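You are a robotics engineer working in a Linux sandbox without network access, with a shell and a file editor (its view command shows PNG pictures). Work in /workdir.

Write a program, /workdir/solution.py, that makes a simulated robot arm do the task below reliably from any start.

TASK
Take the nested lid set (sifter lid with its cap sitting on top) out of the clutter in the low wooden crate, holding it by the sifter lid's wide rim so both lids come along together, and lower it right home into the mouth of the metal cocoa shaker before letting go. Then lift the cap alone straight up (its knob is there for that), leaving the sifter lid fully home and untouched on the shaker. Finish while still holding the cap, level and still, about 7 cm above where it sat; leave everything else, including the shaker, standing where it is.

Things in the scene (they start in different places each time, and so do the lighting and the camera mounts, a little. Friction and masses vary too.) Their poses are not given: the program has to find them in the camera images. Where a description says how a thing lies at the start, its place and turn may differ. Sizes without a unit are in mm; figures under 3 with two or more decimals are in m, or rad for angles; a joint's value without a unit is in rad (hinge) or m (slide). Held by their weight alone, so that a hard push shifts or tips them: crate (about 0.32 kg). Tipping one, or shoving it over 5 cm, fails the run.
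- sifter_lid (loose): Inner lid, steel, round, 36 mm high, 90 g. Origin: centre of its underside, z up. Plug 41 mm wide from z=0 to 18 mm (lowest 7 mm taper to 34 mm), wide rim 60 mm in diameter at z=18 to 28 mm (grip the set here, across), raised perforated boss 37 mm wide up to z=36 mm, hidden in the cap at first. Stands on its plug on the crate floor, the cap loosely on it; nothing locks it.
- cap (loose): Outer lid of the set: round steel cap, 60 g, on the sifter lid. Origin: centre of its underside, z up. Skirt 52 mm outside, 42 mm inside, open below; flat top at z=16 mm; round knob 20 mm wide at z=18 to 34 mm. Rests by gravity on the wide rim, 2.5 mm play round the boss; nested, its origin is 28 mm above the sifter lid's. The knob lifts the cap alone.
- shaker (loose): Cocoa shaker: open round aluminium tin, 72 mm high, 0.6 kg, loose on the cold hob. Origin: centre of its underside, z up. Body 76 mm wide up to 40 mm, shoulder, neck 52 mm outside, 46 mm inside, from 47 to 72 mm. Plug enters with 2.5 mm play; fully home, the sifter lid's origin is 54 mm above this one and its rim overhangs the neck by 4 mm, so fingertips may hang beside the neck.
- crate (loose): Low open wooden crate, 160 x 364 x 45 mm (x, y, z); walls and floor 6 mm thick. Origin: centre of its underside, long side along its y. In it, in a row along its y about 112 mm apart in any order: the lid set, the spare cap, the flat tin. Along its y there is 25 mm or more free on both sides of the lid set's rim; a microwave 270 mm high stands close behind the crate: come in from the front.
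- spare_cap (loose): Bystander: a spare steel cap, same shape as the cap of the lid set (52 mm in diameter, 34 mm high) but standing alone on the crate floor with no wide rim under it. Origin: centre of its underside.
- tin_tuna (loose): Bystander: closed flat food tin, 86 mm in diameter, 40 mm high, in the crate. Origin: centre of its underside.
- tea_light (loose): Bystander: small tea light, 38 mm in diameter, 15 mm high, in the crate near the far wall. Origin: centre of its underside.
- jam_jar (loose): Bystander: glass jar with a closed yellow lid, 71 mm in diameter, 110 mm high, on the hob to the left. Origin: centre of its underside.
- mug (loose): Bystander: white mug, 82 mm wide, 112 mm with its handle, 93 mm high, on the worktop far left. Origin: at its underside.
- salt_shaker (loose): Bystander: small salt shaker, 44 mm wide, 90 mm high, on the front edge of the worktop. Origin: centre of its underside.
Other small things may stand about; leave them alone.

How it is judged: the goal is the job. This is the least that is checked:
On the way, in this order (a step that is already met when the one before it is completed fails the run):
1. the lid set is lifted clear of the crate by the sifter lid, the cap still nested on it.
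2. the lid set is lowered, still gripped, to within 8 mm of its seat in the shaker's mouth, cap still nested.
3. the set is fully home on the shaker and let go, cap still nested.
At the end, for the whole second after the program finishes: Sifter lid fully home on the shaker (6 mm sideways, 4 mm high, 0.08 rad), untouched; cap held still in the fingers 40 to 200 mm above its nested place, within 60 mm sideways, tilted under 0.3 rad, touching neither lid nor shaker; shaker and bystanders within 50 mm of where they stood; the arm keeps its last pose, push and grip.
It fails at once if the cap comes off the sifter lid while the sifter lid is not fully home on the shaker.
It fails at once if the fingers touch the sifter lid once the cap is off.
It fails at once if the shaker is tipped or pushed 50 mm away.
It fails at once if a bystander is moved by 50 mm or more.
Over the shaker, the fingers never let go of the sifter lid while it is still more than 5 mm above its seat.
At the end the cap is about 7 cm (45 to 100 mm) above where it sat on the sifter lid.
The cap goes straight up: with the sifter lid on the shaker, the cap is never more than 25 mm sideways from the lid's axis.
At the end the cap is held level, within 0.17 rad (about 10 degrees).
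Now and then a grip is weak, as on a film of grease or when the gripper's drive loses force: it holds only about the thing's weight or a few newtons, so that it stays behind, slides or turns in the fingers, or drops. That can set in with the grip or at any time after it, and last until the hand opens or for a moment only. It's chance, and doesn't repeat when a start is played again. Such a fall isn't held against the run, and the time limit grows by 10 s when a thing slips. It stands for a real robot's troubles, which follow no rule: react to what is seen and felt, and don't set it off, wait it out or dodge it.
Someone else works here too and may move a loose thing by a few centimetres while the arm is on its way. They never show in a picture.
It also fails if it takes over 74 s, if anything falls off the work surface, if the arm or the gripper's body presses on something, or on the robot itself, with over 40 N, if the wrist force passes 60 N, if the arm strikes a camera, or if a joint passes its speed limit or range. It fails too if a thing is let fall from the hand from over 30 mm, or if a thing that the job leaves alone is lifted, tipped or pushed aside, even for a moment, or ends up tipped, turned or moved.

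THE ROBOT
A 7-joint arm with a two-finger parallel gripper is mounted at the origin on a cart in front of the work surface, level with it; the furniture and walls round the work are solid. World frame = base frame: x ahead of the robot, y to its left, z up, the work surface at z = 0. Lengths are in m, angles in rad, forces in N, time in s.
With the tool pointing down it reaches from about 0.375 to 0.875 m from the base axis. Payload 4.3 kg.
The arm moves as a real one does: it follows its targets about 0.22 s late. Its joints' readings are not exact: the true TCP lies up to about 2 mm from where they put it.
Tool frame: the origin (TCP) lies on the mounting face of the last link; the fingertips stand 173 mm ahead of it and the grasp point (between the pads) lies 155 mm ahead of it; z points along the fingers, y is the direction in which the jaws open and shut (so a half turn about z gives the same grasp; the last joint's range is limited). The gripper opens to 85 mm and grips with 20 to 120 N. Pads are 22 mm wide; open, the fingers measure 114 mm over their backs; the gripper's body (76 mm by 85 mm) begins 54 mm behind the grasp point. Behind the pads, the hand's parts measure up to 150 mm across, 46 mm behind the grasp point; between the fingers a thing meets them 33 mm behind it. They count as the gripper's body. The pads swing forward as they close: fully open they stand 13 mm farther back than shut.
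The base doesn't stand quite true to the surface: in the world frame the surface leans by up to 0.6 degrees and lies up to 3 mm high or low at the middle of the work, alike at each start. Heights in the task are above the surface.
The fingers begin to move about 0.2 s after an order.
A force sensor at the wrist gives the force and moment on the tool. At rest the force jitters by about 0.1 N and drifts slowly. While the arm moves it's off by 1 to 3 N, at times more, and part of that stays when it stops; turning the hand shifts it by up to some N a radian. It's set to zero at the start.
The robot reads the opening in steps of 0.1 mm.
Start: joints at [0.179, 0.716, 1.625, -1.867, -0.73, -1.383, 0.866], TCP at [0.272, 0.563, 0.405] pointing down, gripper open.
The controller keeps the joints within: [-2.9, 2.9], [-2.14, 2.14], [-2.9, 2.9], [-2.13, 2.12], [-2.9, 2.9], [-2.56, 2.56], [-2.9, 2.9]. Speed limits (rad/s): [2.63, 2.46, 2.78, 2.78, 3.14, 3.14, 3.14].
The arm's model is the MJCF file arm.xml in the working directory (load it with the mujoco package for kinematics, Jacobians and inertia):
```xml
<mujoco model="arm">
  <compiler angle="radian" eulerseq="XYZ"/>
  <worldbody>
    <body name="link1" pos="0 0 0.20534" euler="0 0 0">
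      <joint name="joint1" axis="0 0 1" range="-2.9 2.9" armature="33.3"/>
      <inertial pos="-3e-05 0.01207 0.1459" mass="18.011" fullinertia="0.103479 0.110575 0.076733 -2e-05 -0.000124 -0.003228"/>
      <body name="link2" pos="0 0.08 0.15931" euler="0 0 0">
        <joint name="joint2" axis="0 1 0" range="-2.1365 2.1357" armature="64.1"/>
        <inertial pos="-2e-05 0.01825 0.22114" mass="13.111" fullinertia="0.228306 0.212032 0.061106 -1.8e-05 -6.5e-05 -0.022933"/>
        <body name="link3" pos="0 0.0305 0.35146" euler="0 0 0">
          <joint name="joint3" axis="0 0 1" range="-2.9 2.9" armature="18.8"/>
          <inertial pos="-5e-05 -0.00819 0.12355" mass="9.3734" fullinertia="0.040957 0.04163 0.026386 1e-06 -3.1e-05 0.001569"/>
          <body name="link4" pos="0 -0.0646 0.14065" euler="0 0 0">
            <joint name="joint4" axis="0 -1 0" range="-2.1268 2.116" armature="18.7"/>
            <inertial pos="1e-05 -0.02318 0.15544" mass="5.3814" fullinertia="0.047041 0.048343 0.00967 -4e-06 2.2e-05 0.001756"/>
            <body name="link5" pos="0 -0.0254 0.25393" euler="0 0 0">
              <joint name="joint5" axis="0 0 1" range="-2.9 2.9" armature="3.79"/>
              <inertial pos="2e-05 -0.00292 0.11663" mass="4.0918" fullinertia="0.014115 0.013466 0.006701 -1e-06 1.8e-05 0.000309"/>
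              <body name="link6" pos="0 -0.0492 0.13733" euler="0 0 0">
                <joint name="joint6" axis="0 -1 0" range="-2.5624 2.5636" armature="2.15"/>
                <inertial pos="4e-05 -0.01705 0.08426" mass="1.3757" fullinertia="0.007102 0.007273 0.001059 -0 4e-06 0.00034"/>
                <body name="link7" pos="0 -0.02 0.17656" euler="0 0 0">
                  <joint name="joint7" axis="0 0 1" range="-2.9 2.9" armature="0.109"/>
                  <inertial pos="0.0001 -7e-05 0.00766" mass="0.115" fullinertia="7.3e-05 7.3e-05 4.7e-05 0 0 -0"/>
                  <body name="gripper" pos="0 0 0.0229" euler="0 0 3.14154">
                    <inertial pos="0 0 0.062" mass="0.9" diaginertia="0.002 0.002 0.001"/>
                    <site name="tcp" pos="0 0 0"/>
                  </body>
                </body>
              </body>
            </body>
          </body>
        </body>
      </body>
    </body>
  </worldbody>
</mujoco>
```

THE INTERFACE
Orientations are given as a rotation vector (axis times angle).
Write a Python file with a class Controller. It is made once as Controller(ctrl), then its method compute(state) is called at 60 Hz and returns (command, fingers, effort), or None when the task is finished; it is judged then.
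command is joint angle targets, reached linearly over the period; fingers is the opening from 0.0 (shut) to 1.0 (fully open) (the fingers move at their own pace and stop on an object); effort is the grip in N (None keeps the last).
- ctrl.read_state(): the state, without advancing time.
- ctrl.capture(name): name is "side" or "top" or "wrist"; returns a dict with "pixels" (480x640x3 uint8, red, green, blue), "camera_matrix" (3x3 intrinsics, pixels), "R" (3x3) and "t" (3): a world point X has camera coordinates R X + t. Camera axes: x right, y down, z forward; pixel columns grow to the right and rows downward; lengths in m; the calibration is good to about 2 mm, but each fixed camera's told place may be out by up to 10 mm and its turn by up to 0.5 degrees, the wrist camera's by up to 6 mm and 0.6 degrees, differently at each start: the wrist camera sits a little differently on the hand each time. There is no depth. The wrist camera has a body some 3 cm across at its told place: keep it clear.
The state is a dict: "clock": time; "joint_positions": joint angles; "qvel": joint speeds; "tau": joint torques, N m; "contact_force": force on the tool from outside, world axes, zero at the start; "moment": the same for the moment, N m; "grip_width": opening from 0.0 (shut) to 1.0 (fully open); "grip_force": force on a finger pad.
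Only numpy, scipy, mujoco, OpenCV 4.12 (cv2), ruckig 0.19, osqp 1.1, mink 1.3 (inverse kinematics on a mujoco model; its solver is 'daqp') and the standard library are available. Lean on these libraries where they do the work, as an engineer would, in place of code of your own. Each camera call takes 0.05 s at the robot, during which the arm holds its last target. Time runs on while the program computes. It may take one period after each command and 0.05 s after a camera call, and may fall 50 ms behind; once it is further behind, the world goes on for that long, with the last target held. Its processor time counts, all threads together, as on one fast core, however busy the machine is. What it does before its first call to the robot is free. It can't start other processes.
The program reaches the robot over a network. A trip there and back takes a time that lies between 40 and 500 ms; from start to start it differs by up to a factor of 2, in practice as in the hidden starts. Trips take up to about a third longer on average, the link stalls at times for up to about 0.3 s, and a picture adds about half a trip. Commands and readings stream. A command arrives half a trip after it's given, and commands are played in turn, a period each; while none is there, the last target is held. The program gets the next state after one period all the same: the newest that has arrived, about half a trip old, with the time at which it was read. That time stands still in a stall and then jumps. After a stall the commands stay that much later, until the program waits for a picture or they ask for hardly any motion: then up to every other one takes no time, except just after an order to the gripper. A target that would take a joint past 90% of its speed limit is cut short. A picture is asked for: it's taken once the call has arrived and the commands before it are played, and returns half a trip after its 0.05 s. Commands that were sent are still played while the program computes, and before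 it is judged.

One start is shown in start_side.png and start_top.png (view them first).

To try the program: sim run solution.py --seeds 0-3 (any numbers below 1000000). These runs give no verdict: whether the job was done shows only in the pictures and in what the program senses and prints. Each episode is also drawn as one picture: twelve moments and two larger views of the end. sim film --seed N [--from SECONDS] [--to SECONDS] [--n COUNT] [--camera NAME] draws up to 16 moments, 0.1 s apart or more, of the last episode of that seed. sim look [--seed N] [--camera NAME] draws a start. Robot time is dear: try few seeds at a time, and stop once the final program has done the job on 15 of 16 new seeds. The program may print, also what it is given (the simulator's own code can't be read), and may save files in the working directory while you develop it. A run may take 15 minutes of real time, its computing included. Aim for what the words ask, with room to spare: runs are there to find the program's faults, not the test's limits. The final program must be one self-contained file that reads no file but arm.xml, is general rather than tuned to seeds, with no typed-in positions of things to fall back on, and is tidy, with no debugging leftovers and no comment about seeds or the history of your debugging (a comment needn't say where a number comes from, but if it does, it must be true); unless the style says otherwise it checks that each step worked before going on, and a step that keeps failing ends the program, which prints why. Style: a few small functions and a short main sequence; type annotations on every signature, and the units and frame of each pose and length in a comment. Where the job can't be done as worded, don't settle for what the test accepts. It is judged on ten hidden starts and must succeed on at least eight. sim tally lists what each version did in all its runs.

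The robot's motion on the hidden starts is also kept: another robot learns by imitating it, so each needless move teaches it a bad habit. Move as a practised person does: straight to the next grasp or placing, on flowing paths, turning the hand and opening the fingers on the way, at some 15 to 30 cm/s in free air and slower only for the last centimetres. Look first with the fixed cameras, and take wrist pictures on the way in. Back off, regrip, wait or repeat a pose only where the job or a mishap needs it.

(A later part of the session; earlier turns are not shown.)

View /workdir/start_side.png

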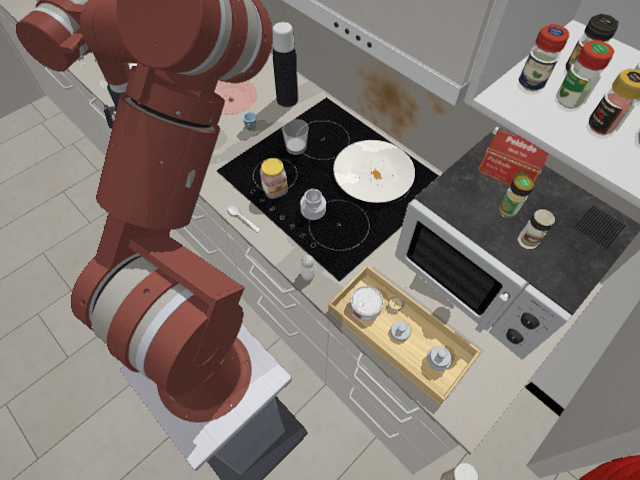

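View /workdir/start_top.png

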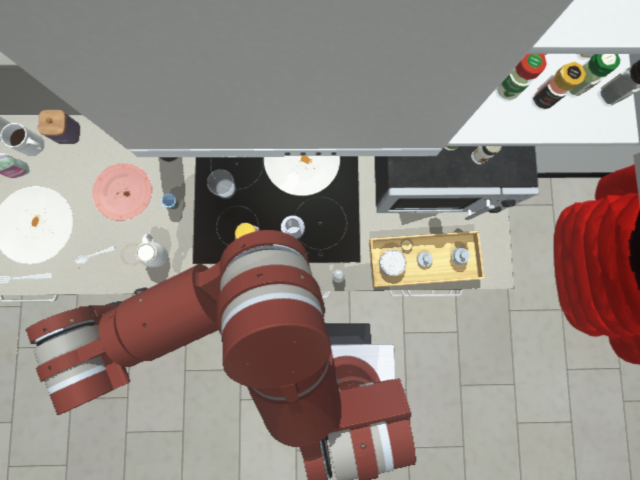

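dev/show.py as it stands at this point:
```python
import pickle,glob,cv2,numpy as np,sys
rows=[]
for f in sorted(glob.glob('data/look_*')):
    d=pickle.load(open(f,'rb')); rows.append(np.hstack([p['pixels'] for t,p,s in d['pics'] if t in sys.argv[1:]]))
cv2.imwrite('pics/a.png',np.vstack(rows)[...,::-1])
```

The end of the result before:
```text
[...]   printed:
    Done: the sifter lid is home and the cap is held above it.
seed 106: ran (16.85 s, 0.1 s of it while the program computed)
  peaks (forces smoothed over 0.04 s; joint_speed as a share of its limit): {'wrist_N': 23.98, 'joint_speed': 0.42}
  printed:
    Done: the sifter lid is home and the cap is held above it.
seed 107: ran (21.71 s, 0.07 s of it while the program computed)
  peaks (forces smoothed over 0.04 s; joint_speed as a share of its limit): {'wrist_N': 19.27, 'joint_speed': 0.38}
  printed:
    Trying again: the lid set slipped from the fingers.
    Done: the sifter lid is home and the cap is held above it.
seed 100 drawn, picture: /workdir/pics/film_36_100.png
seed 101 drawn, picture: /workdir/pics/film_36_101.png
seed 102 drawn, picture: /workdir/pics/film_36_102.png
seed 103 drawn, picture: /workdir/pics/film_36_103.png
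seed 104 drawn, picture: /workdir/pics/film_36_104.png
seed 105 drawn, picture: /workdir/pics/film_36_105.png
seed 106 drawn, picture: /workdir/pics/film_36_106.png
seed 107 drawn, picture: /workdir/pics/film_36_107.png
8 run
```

```bash
cd /workdir; sim run solution.py --seeds 108-115; python - <<'E'
import cv2,glob,numpy as np
ims=[]
for s in range(100,116):
    im=cv2.imread(sorted(glob.glob(f'pics/film_*_{s}.png'))[-1])[675:]; a=im[150:450,160:460].copy(); b=cv2.resize(im[130:310,770:1110],(300,159))
    cv2.putText(a,str(s),(5,20),0,.7,(0,255,255),2); ims.append(np.vstack([a,b]))
ims+=[0*ims[0]]*2
cv2.imwrite('pics/a.png',np.vstack([np.hstack(ims[i:i+6]) for i in(0,6,12)]))
E
sim film --seed 107 --from 6.5 --to 12.5 --n 16 --camera side
```

View /workdir/pics/a.png

View /workdir/pics/film_36_107.png

```text
seed 108: ran (16.74 s, 0.13 s of it while the program computed)
  peaks (forces smoothed over 0.04 s; joint_speed as a share of its limit): {'wrist_N': 15.56, 'joint_speed': 0.4}
  printed:
    Done: the sifter lid is home and the cap is held above it.
seed 109: ran (22.45 s, 0.12 s of it while the program computed)
  peaks (forces smoothed over 0.04 s; joint_speed as a share of its limit): {'wrist_N': 41.93, 'joint_speed': 0.36}
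  printed:
    Trying again: the cap slipped from the fingers.
    Done: the sifter lid is home and the cap is held above it.
seed 110: ran (18.6 s, 0.11 s of it while the program computed)
  peaks (forces smoothed over 0.04 s; joint_speed as a share of its limit): {'wrist_N': 14.36, 'joint_speed': 0.36}
  printed:
    Done: the sifter lid is home and the cap is held above it.
seed 111: ran (17.55 s, 0.11 s of it while the program computed)
  peaks (forces smoothed over 0.04 s; joint_speed as a share of its limit): {'wrist_N': 16.08, 'joint_speed': 0.39}
  printed:
    Done: the sifter lid is home and the cap is held above it.
seed 112: ran (24.82 s, 0.07 s of it while the program computed)
  peaks (forces smoothed over 0.04 s; joint_speed as a share of its limit): {'wrist_N': 16.55, 'joint_speed': 0.37}
  printed:
    Trying again: the cap was not held well.
    Done: the sifter lid is home and the cap is held above it.
seed 113: ran (17.52 s, 0.08 s of it while the program computed)
  peaks (forces smoothed over 0.04 s; joint_speed as a share of its limit): {'wrist_N': 20.49, 'joint_speed': 0.4}
  printed:
    Done: the sifter lid is home and the cap is held above it.
seed 114: ran (17.79 s, 0.19 s of it while the program computed)
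  peaks (forces smoothed over 0.04 s; joint_speed as a share of its limit): {'wrist_N': 20.99, 'joint_speed': 0.39}
  printed:
    Done: the sifter lid is home and the cap is held above it.
seed 115: ran (17.9 s, 0.1 s of it while the program computed)
  peaks (forces smoothed over 0.04 s; joint_speed as a share of its limit): {'wrist_N': 20.08, 'joint_speed': 0.37}
  printed:
    Done: the sifter lid is home and the cap is held above it.
seed 108 drawn, picture: /workdir/pics/film_44_108.png
seed 109 drawn, picture: /workdir/pics/film_44_109.png
seed 110 drawn, picture: /workdir/pics/film_44_110.png
seed 111 drawn, picture: /workdir/pics/film_44_111.png
seed 112 drawn, picture: /workdir/pics/film_44_112.png
seed 113 drawn, picture: /workdir/pics/film_44_113.png
seed 114 drawn, picture: /workdir/pics/film_44_114.png
seed 115 drawn, picture: /workdir/pics/film_44_115.png
8 run
picture: /workdir/pics/part_1_107.png
```

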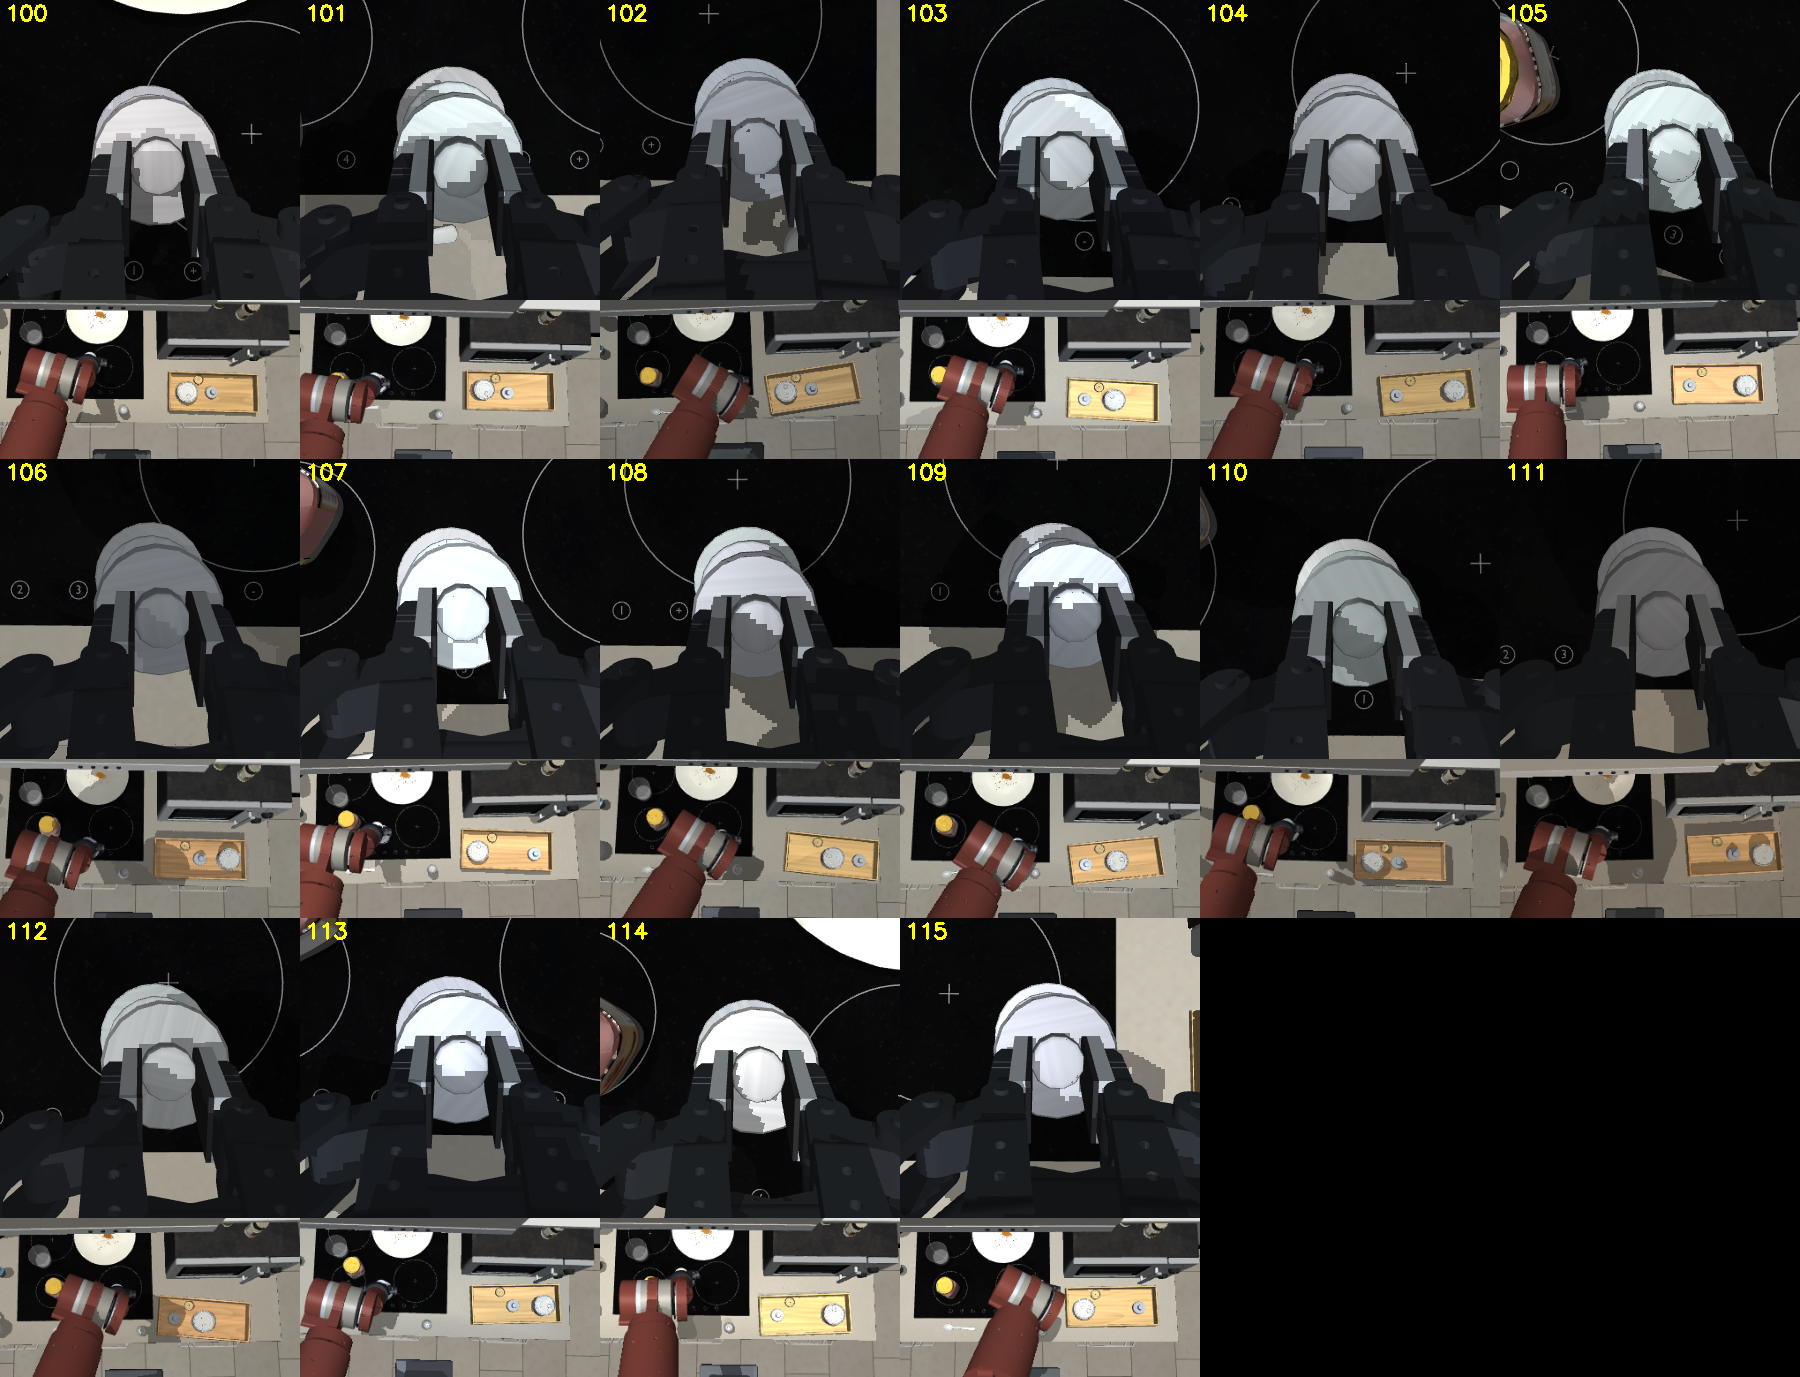

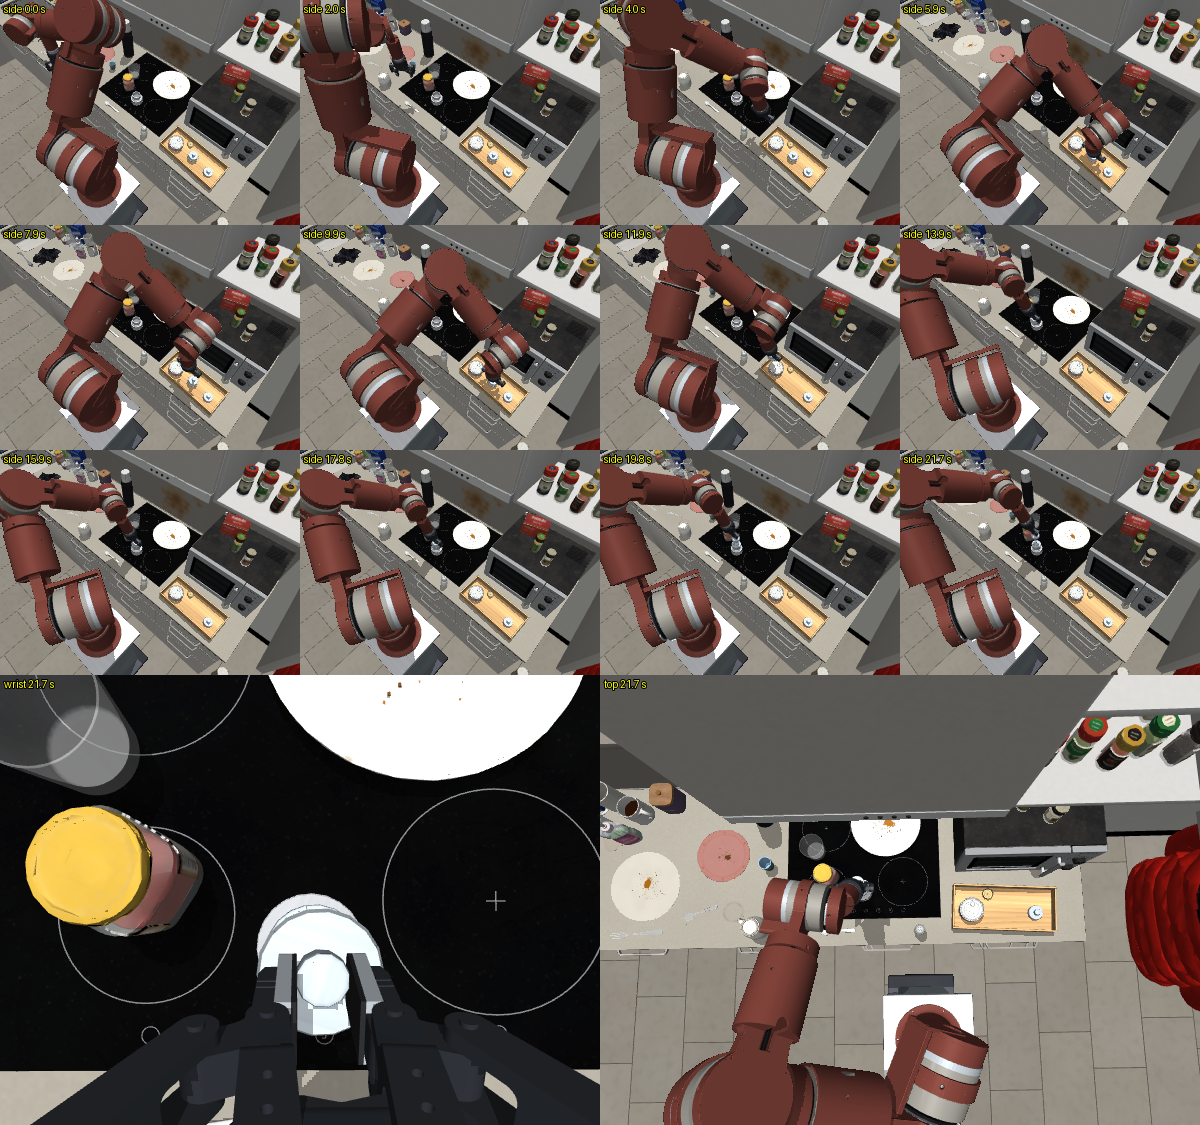

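```bash
cd /workdir; sim film --seed 109 --from 15 --to 22.4 --n 16 --camera wrist; sim film --seed 112 --from 14.5 --to 24.8 --n 16 --camera wrist; sim tally solution.py; rm -rf __pycache__; ls pics/part*
```

```text
picture: /workdir/pics/part_2_109.png
picture: /workdir/pics/part_3_112.png
version 1, dev/grab.py: 6 runs, on seeds 0-5; peak wrist force 0 N, highest fall 0 mm, largest shift of a thing to be left alone 1 mm
version 2, dev/look.py: 3 runs, on seeds 0-2; peak wrist force 1 N, highest fall 0 mm, largest shift of a thing to be left alone 1 mm
version 3, dev/logged.py: 3 runs, on seeds 0-2; peak wrist force 62 N, highest fall 0 mm, largest shift of a thing to be left alone 2 mm
version 4, dev/logged.py: 4 runs, on seeds 1-4; peak wrist force 37 N, highest fall 0 mm, largest shift of a thing to be left alone 1 mm
version 5, dev/logged.py: 8 runs, on seeds 5-12; peak wrist force 32 N, highest fall 0 mm, largest shift of a thing to be left alone 1 mm
version 6, dev/f1.py: 1 runs, on seeds 4; peak wrist force 23 N, highest fall 5 mm, largest shift of a thing to be left alone 0 mm
version 7, dev/f2.py: 1 runs, on seeds 11; peak wrist force 28 N, highest fall 3 mm, largest shift of a thing to be left alone 4 mm
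version 8, dev/f3.py: 1 runs, on seeds 1; peak wrist force 12 N, highest fall 40 mm, largest shift of a thing to be left alone 0 mm
version 9, dev/f4.py: 1 runs, on seeds 7; peak wrist force 16 N, highest fall 624 mm, largest shift of a thing to be left alone 0 mm
version 10, solution.py as it stands: 16 runs, on seeds 100-115; peak wrist force 42 N, highest fall 1 mm, largest shift of a thing to be left alone 2 mm
pics/part_0_7.png
pics/part_1_107.png
pics/part_2_109.png
pics/part_3_112.png
```

View /workdir/pics/part_2_109.png

View /workdir/pics/part_3_112.png

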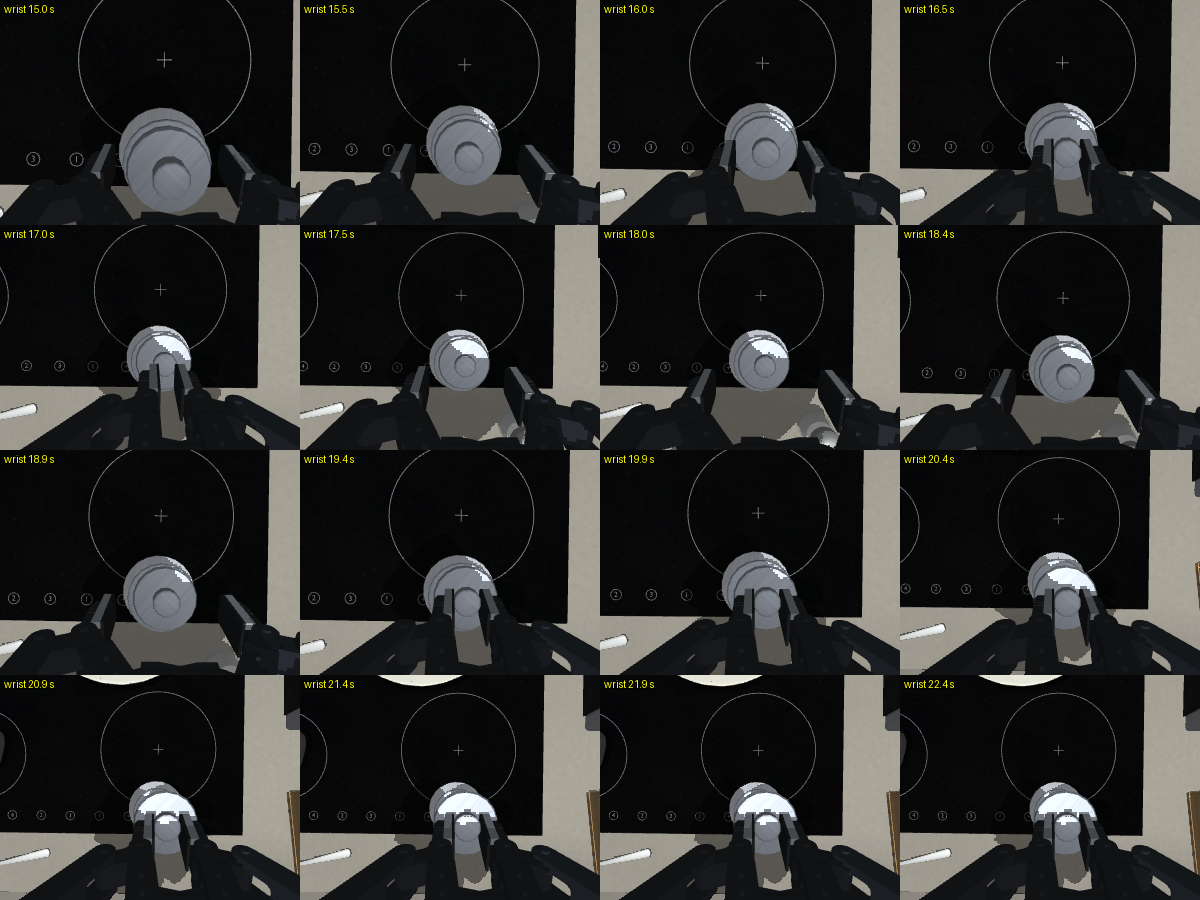

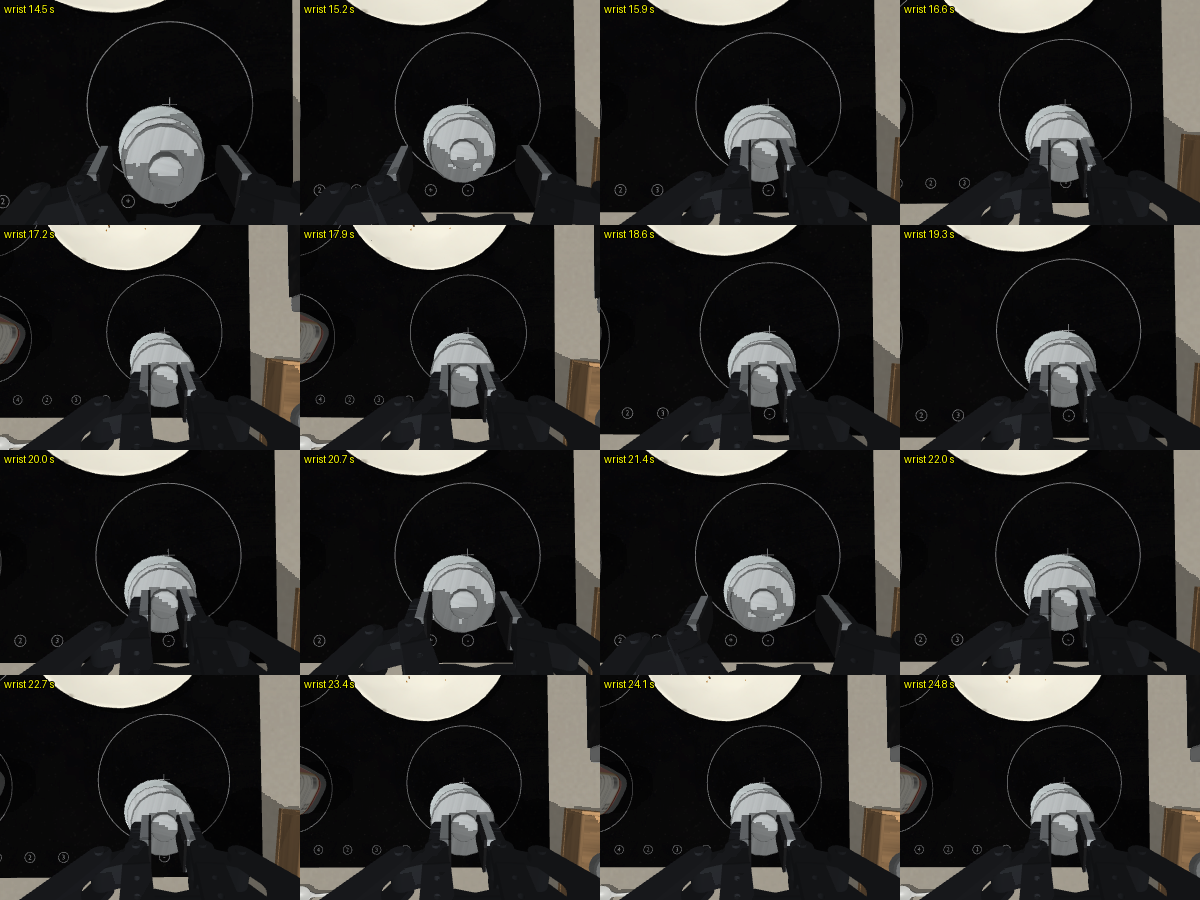

